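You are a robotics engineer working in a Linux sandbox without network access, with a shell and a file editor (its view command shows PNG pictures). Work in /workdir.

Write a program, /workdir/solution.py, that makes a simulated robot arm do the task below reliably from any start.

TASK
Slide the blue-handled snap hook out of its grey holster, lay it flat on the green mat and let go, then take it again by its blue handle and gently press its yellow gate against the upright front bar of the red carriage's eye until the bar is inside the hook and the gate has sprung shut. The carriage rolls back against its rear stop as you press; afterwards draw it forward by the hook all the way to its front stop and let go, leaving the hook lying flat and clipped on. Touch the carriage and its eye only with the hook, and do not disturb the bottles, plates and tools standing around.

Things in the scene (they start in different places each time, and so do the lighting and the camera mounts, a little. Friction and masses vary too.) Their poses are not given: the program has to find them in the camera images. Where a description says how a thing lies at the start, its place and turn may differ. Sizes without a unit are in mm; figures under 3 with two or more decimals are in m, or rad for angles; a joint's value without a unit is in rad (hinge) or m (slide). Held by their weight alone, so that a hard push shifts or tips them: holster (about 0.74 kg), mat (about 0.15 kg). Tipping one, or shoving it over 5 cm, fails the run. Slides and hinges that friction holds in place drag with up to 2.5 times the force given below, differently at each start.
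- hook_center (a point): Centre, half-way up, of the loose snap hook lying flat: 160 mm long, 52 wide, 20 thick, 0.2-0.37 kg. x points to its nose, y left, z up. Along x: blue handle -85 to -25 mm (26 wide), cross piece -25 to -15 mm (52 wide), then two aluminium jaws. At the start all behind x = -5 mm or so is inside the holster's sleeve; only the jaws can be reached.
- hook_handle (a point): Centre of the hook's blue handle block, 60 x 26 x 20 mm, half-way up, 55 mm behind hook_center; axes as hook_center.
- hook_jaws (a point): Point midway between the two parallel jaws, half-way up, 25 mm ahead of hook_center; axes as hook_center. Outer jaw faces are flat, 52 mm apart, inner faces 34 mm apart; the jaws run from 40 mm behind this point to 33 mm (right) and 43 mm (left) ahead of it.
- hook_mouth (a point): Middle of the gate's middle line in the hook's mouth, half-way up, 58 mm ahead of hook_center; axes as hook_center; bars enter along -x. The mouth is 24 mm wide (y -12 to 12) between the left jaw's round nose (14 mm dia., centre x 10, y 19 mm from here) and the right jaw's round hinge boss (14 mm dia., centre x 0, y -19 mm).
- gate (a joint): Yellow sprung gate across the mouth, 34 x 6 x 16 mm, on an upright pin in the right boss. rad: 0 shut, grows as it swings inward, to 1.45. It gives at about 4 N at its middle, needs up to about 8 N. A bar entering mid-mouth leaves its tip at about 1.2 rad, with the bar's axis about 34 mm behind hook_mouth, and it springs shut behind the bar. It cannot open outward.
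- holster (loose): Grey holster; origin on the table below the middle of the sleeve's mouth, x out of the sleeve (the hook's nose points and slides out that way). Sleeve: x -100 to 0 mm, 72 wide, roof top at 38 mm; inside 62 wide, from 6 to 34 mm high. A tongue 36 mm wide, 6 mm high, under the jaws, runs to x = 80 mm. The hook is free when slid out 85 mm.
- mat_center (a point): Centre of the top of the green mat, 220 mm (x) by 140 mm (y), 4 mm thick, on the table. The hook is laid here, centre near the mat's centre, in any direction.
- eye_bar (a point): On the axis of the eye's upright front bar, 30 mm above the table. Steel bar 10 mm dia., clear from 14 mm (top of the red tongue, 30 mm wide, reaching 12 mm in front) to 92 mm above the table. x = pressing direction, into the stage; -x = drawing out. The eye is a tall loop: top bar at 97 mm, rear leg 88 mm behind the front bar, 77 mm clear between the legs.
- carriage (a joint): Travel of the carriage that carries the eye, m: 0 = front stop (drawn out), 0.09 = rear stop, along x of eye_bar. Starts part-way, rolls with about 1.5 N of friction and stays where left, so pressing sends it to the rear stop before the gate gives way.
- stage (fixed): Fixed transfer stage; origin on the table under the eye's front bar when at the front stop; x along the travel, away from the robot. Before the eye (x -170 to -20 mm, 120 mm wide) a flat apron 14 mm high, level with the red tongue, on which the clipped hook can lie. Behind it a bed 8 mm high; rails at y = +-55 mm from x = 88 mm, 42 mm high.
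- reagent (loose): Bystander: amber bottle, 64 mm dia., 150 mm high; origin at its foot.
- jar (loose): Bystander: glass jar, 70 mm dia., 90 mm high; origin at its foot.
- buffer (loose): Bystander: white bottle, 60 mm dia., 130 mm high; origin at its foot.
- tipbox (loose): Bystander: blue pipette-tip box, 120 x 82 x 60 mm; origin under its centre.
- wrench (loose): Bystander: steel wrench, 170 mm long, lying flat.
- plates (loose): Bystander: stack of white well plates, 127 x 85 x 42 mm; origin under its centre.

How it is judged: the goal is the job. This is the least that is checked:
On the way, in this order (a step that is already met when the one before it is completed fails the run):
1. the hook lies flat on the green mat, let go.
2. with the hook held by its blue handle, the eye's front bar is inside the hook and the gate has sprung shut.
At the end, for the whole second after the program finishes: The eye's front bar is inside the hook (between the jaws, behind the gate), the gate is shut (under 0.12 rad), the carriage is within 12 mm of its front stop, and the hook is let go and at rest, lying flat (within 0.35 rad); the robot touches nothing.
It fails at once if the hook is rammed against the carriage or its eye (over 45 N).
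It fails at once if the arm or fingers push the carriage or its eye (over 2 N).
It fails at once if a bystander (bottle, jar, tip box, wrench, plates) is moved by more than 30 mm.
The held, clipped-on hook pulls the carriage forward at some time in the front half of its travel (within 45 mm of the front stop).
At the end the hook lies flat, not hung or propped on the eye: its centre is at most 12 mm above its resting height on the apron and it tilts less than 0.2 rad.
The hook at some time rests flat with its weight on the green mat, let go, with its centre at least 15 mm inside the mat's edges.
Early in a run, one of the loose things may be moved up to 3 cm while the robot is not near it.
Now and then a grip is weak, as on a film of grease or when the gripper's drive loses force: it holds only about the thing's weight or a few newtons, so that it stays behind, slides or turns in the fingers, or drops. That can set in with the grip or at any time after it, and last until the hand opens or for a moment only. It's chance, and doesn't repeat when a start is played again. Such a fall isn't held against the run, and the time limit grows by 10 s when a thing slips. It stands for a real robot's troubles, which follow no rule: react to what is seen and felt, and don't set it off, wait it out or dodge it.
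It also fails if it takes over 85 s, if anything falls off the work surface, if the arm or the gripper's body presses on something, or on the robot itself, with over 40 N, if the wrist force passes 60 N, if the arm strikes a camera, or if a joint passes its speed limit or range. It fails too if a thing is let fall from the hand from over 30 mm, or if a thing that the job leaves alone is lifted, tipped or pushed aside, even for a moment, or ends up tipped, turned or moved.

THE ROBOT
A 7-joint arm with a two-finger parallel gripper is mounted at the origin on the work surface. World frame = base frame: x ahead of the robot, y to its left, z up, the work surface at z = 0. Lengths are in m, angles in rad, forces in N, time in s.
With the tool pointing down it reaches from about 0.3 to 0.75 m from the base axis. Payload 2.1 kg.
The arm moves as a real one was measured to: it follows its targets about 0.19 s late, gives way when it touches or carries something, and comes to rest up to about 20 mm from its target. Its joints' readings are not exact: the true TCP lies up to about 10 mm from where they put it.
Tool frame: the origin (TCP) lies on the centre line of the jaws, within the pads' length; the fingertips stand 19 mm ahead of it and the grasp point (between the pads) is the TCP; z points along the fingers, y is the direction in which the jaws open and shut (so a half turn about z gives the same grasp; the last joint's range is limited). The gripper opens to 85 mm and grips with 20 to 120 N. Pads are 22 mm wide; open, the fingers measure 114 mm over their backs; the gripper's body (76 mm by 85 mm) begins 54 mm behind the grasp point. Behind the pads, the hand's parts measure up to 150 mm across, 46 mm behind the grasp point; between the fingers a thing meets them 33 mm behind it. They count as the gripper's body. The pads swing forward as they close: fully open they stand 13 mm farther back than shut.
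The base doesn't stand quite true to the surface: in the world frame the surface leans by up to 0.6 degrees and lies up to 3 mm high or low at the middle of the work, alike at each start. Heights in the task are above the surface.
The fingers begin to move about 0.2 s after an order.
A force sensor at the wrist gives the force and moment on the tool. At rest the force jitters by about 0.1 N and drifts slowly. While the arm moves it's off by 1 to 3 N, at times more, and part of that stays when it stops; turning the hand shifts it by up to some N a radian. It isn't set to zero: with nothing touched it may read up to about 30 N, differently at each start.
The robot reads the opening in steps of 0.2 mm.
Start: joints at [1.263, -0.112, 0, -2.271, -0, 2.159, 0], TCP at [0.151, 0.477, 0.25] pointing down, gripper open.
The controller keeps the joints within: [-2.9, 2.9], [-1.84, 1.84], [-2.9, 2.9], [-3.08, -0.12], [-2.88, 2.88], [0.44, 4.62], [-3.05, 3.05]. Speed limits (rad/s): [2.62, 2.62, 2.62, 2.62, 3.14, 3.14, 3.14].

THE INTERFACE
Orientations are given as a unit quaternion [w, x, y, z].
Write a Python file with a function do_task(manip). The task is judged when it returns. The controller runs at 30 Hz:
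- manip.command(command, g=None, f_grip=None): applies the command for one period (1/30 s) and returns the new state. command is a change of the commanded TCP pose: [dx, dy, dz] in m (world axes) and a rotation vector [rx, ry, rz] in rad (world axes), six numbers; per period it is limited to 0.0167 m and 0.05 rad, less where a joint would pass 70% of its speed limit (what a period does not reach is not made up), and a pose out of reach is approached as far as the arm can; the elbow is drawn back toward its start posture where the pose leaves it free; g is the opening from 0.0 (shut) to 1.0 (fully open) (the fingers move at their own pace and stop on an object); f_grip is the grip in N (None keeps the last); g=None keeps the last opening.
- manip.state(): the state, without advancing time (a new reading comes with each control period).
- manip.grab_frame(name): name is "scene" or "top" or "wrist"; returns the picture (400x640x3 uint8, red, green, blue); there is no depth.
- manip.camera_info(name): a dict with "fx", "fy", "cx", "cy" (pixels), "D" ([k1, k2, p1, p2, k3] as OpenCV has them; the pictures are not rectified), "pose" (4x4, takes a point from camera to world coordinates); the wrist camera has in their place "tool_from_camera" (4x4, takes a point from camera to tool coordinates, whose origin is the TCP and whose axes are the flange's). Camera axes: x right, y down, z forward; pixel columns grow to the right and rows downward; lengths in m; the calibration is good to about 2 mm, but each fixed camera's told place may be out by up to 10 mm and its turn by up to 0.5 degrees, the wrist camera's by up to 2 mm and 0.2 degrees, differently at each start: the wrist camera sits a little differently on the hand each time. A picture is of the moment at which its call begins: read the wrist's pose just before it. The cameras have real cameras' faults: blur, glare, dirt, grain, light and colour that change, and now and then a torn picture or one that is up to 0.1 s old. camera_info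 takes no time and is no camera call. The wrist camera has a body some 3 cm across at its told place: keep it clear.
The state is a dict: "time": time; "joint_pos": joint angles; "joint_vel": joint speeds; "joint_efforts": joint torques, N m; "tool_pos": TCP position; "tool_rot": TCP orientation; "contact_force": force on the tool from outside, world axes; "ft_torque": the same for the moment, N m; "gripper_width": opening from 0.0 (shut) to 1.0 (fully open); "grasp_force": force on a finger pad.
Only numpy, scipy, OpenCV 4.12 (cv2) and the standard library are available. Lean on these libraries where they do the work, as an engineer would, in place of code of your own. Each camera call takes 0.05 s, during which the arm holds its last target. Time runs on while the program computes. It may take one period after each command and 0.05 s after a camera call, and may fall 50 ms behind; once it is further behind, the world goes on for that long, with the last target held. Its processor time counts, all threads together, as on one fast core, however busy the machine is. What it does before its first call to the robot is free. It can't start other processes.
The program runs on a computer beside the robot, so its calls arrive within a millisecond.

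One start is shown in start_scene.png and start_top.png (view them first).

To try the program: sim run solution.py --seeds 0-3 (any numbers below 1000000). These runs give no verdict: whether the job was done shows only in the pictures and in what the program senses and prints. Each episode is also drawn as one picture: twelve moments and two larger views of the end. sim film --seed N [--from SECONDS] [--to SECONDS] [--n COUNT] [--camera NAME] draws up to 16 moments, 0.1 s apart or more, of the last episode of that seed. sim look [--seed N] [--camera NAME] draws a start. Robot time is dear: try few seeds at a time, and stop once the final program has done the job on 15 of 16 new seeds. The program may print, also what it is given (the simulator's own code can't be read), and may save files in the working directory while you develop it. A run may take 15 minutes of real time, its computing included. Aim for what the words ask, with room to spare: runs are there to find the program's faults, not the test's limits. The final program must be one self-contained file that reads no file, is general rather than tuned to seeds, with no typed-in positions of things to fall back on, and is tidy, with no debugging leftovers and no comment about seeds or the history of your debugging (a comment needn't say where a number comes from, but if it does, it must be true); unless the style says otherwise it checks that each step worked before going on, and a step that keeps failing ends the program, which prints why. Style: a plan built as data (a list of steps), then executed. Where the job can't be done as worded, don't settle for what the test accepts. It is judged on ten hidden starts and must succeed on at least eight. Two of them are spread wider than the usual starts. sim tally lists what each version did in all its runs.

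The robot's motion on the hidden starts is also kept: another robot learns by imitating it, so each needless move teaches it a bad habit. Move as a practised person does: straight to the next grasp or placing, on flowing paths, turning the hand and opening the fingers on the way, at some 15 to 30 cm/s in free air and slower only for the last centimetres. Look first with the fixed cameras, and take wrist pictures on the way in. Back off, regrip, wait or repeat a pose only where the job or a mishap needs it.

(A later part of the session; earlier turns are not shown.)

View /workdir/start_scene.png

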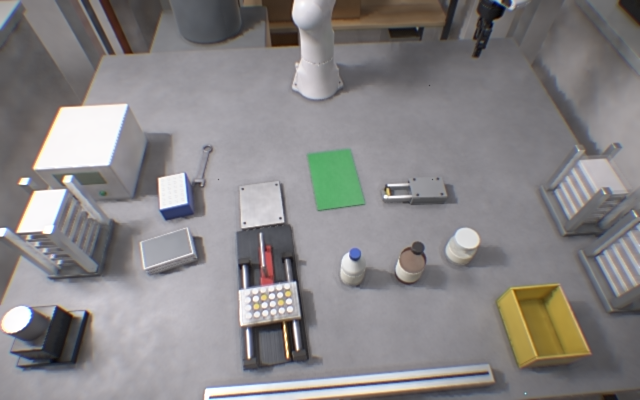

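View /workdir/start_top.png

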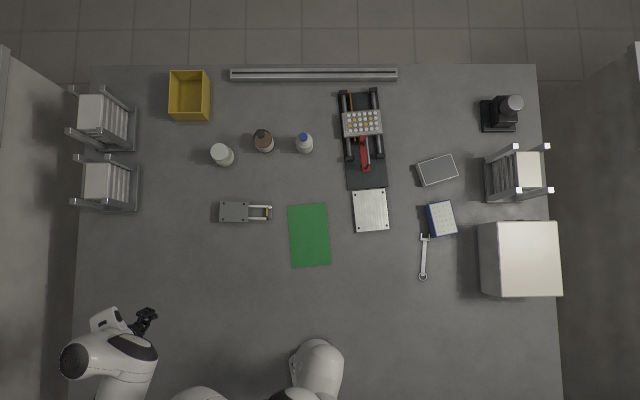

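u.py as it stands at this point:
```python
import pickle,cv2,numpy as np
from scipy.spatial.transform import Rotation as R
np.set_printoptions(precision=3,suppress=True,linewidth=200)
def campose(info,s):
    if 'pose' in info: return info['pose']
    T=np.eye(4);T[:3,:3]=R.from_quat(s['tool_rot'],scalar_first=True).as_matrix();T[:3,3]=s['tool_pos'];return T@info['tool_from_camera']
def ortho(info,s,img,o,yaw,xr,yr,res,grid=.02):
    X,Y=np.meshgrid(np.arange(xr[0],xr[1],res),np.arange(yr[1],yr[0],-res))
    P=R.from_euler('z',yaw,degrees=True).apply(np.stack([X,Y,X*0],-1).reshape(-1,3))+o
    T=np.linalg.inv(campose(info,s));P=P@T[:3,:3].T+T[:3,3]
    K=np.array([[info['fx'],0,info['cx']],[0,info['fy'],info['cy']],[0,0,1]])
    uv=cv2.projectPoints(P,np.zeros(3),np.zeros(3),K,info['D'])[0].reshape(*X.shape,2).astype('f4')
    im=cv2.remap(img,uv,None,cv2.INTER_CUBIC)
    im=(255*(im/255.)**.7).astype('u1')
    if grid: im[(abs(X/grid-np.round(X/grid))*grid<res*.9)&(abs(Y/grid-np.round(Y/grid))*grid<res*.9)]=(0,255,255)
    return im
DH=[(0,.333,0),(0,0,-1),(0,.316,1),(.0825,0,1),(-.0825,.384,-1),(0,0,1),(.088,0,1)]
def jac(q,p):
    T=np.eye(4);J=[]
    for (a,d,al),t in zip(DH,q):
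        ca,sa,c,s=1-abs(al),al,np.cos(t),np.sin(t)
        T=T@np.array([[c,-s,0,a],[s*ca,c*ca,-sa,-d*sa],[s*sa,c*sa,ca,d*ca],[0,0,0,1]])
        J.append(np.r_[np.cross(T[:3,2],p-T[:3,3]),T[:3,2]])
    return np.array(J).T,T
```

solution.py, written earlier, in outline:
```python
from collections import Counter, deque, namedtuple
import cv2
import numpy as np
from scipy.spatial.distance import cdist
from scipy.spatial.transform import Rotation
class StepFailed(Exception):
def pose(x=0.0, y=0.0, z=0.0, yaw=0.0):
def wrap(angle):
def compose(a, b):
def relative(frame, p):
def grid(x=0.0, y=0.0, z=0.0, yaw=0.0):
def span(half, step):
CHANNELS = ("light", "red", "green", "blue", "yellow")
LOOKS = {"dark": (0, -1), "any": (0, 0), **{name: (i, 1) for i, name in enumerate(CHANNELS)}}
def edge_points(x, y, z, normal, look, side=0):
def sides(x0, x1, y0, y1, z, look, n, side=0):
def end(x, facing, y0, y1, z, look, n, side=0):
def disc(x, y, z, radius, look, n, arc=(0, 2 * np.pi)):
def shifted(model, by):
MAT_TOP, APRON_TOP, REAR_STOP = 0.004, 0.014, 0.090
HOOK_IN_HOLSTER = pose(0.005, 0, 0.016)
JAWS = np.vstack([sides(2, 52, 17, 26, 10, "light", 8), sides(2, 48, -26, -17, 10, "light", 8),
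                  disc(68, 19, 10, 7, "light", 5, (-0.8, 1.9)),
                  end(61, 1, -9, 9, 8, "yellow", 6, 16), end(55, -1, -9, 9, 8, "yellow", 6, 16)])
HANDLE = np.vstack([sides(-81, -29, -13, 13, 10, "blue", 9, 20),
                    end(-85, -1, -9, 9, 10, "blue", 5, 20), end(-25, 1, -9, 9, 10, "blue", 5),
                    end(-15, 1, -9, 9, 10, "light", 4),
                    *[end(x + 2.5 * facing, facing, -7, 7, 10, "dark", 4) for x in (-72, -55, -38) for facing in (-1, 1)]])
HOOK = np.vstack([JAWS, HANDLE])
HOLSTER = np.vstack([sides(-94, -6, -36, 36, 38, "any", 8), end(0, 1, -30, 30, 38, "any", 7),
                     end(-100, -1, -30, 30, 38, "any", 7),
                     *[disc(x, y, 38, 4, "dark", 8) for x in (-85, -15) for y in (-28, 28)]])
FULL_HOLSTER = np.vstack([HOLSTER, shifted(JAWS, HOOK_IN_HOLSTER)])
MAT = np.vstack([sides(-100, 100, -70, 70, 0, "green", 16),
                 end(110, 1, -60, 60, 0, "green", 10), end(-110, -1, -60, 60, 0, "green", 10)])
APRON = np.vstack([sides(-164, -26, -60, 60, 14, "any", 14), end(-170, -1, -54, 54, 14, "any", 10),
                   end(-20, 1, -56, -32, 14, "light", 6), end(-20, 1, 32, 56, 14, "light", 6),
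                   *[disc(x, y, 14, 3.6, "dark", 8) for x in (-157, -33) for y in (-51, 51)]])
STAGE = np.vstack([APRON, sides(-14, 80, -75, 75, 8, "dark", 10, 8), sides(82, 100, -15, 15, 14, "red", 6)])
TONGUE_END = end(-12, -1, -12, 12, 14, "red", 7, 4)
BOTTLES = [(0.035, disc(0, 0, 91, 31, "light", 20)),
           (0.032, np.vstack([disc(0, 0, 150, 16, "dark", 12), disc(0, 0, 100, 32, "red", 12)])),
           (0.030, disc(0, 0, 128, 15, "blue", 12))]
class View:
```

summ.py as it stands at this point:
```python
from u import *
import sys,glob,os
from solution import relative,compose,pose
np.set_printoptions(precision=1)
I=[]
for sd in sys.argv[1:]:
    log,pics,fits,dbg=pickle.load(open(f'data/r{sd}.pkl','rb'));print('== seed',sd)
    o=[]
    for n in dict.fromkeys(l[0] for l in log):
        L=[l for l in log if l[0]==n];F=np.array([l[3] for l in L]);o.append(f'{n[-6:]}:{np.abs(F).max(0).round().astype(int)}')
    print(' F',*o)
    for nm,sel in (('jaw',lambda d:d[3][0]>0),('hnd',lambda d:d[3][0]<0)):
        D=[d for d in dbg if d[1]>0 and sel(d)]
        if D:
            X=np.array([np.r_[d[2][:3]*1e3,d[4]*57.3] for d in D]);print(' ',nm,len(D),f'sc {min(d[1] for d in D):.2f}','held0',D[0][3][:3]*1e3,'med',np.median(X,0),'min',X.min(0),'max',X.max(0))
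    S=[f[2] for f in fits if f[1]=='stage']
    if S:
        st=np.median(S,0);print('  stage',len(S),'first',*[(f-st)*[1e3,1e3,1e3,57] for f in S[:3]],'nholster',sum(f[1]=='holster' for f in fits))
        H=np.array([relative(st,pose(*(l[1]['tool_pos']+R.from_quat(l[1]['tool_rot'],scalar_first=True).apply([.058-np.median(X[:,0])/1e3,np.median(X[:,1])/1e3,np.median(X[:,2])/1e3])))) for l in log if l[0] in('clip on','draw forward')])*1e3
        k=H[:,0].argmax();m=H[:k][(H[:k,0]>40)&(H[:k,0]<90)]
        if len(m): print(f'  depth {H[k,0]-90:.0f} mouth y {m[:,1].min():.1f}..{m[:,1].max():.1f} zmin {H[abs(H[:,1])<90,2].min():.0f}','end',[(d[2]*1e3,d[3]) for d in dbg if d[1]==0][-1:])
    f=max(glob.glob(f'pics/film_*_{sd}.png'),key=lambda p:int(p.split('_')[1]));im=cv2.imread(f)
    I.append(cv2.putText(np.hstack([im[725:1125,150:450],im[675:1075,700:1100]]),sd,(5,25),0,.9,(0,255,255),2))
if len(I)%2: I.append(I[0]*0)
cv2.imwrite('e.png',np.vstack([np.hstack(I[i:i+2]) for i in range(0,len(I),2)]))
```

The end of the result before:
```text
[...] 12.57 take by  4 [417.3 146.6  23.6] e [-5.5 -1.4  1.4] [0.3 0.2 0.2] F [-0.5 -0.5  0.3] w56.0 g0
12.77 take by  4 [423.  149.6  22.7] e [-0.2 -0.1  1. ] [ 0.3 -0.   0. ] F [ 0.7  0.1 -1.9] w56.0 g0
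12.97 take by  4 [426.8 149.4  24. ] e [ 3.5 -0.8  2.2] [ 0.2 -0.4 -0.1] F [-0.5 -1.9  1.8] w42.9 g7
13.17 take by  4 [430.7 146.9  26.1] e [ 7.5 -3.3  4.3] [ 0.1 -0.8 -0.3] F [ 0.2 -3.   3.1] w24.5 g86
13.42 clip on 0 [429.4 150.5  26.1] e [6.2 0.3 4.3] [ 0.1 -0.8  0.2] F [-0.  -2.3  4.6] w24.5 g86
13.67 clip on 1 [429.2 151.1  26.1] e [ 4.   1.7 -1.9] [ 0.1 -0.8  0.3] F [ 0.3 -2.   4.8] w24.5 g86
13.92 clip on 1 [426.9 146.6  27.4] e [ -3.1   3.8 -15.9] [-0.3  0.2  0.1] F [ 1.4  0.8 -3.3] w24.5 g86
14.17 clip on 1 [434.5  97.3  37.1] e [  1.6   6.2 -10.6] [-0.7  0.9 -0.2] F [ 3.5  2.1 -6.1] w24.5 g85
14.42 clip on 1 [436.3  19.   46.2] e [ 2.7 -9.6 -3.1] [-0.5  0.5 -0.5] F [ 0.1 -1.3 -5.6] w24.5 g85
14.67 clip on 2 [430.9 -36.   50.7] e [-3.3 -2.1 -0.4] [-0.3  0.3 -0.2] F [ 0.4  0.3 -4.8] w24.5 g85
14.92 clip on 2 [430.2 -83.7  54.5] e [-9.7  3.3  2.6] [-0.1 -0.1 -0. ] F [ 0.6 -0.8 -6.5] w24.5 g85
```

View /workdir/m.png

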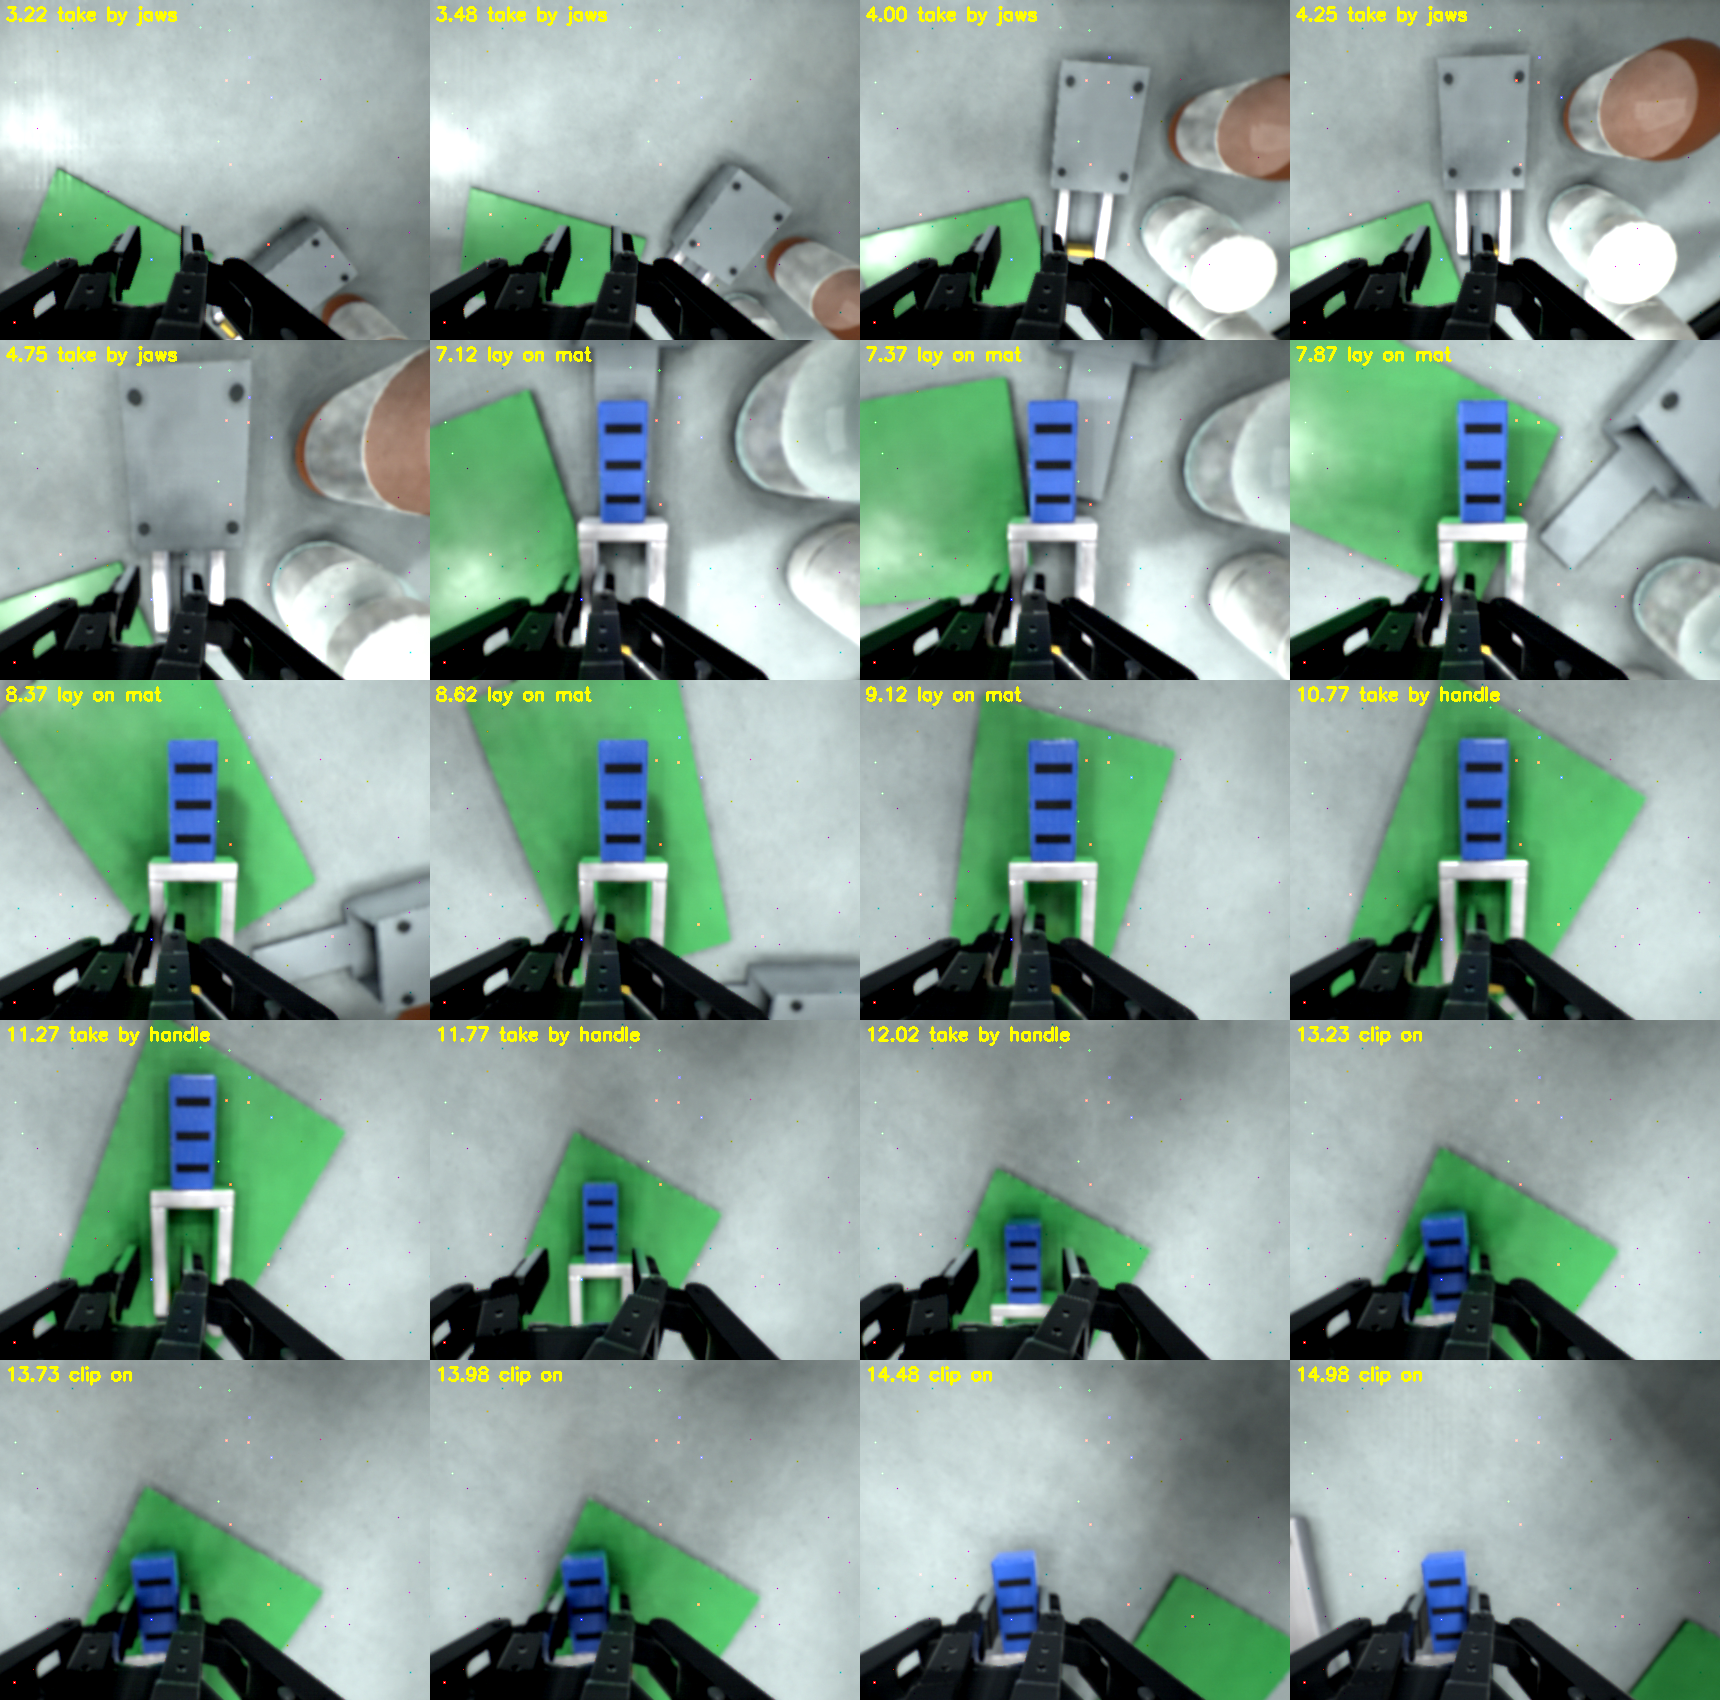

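```bash
cd /workdir; cat > rp.py <<'E'
from u import *
import solution as S
class M:
    def __init__(s,p): s.p=p
    def state(s): return s.p[1]
    def camera_info(s,n): return s.p[2]
    def grab_frame(s,n): return s.p[3]
def view(p): return S.Robot(M(p)).wrist_view()
def draw(p,v,*mf):
    im=p[3].copy();im[np.isnan(v.planes[0])]//=2;im[np.isnan(v.planes[0]),0]+=60
    for m,f in mf:
        for q in v.project(v.outline(m,f)[0]): cv2.circle(im,(int(round(q[0])),int(round(q[1]))),1,(255,0,0),-1)
    return im
E
python3 - <<'E'
from rp import *
np.set_printoptions(precision=1)
I=[]
for sd in (4,5):
    log,pics,fits,dbg=pickle.load(open(f'data/r{sd}.pkl','rb'))
    P=[p for p in pics if p[4]=='clip on' and p[0]=='wrist' and p[1]['time']<19][-8:]
    for p in P:
        v=view(p);f,sc=v.search(S.APRON,[p[5]['stage']],S.grid(S.span(.024,.003),S.span(.024,.003),0,S.span(.025,.025)),True)
        if f is None: f=p[5]['stage']
        print(sd,round(p[1]['time'],2),round(sc,2),f*[1e3,1e3,1e3,57],p[5]['stage']*[1e3,1e3,1e3,57]);I.append(draw(p,v,(S.APRON,f))[:340,100:540])
cv2.imwrite('m.png',np.vstack([np.hstack(I[i:i+4]) for i in range(0,16,4)])[...,::-1])
A=[];b=[]
for sd in (3,4,5):
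    log=pickle.load(open(f'data/r{sd}.pkl','rb'))[0]
    T=np.array([l[1]['time'] for l in log]);E=np.array([np.r_[n[2][:3]-l[1]['tool_pos'],(R.from_euler('z',n[2][3])*S.DOWN*R.from_quat(l[1]['tool_rot'],scalar_first=True).inv()).as_rotvec()] for l,n in zip(log,log[1:]+log[-1:])])
    C=np.array([l[4] for l in log])+.3*E
    for i,l in enumerate(log[:-1]):
        s=l[1];v=s['joint_vel']
        if T[i+1]-T[i]>.04 or min(abs(v[[1,3]]))<.01 or abs(v[:4]).max()>.25: continue
        J=jac(s['joint_pos'],s['tool_pos'])[0];d=np.array([np.interp(T[i]-.2,T,c) for c in C.T])+E[i];w=np.array([1,1,1,.3,.3,.3])
        A.append(np.hstack([J*v,J*np.tanh(v/.008),J])*w[:,None]);b.append(d*w)
    a=np.vstack(A);bb=np.hstack(b);x=np.linalg.lstsq(a,bb,rcond=None)[0];print(x.reshape(3,7)*1e3,bb.reshape(-1,6).std(0)*1e3,(a@x-bb).reshape(-1,6).std(0)*1e3);A=[];b=[]
E
```

View /workdir/m.png

```text
4 14.48 0.24 [ 617.5 -170.5    0.2   29. ] [ 601.5 -185.5   -4.2   28.1]
4 14.73 0.2 [ 624.1 -183.4    5.7   30.3] [ 601.5 -185.5   -4.2   28.1]
4 14.98 0.19 [ 610.8 -188.2   -0.8   28.1] [ 601.5 -185.5   -4.2   28.1]
4 15.23 0.34 [ 619.8 -185.7    7.5   30.1] [ 601.5 -185.5   -4.2   28.1]
4 15.48 0.33 [ 618.8 -187.5    4.6   30.4] [ 601.5 -185.5   -4.2   28.1]
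4 15.73 0.26 [ 617.2 -188.2    0.9   31. ] [ 601.5 -185.5   -4.2   28.1]
4 15.98 0.33 [ 615.2 -187.6    0.6   31.3] [ 601.5 -185.5   -4.2   28.1]
4 18.47 0.54 [ 617.3 -193.7    0.4   29.6] [ 601.5 -185.5   -4.2   28.1]
5 12.99 0.11 [ 588.4 -113.5    2.9   -2.9] [ 597.  -132.    -1.7    3.3]
5 13.24 0.12 [ 610.3 -122.4    6.7    4.6] [ 597.  -132.    -1.7    3.3]
5 13.49 0.13 [ 610.4 -118.7  -12.2   14.1] [ 597.  -132.    -1.7    3.3]
5 13.74 0.2 [ 590.  -131.1    1.9    0.7] [ 597.  -132.    -1.7    3.3]
5 13.99 0.22 [ 591.2 -125.1   -6.1    6.3] [ 597.  -132.    -1.7    3.3]
5 14.24 0.35 [ 604.6 -128.6    0.2    5.4] [ 597.  -132.    -1.7    3.3]
5 16.69 0.59 [ 604.6 -132.5    0.6    5. ] [ 597.  -132.    -1.7    3.3]
5 18.77 0.3 [ 601.  -134.4   14.6    5.2] [ 597.  -132.    10.8    3.3]
[[ -21.   126.8   44.7  127.5 -139.9  218.7   13.2]
 [  13.6    6.3    1.     7.4   13.6   -1.5   27.4]
 [  22.3  -14.5  -20.4    2.1    8.   -14.6   -5.3]] [9.1 3.5 4.1 2.6 3.2 8.9] [4.2 2.4 3.1 1.7 3.1 5.2]
[[-46.1 119.8 -11.2 105.6   6.8 124.3  13.8]
 [  5.7   1.6   2.7   2.3   7.4  11.1  19.1]
 [-23.  -13.8  19.   -2.6  -8.7  -7.3   0.5]] [5.3 3.6 7.  3.  3.3 7.7] [3.2 2.6 5.3 2.5 2.2 4.1]
[[  0.2  97.1  22.   86.7 316.5  92.    8.1]
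 [ -0.6   0.8   0.3   4.1   6.6  12.3  18.4]
 [-18.5  -5.   14.2   1.   -1.5  -6.2  -7.3]] [4.8 4.2 4.5 2.8 2.7 7.7] [2.1 1.8 3.5 2.1 1.7 4.7]
```

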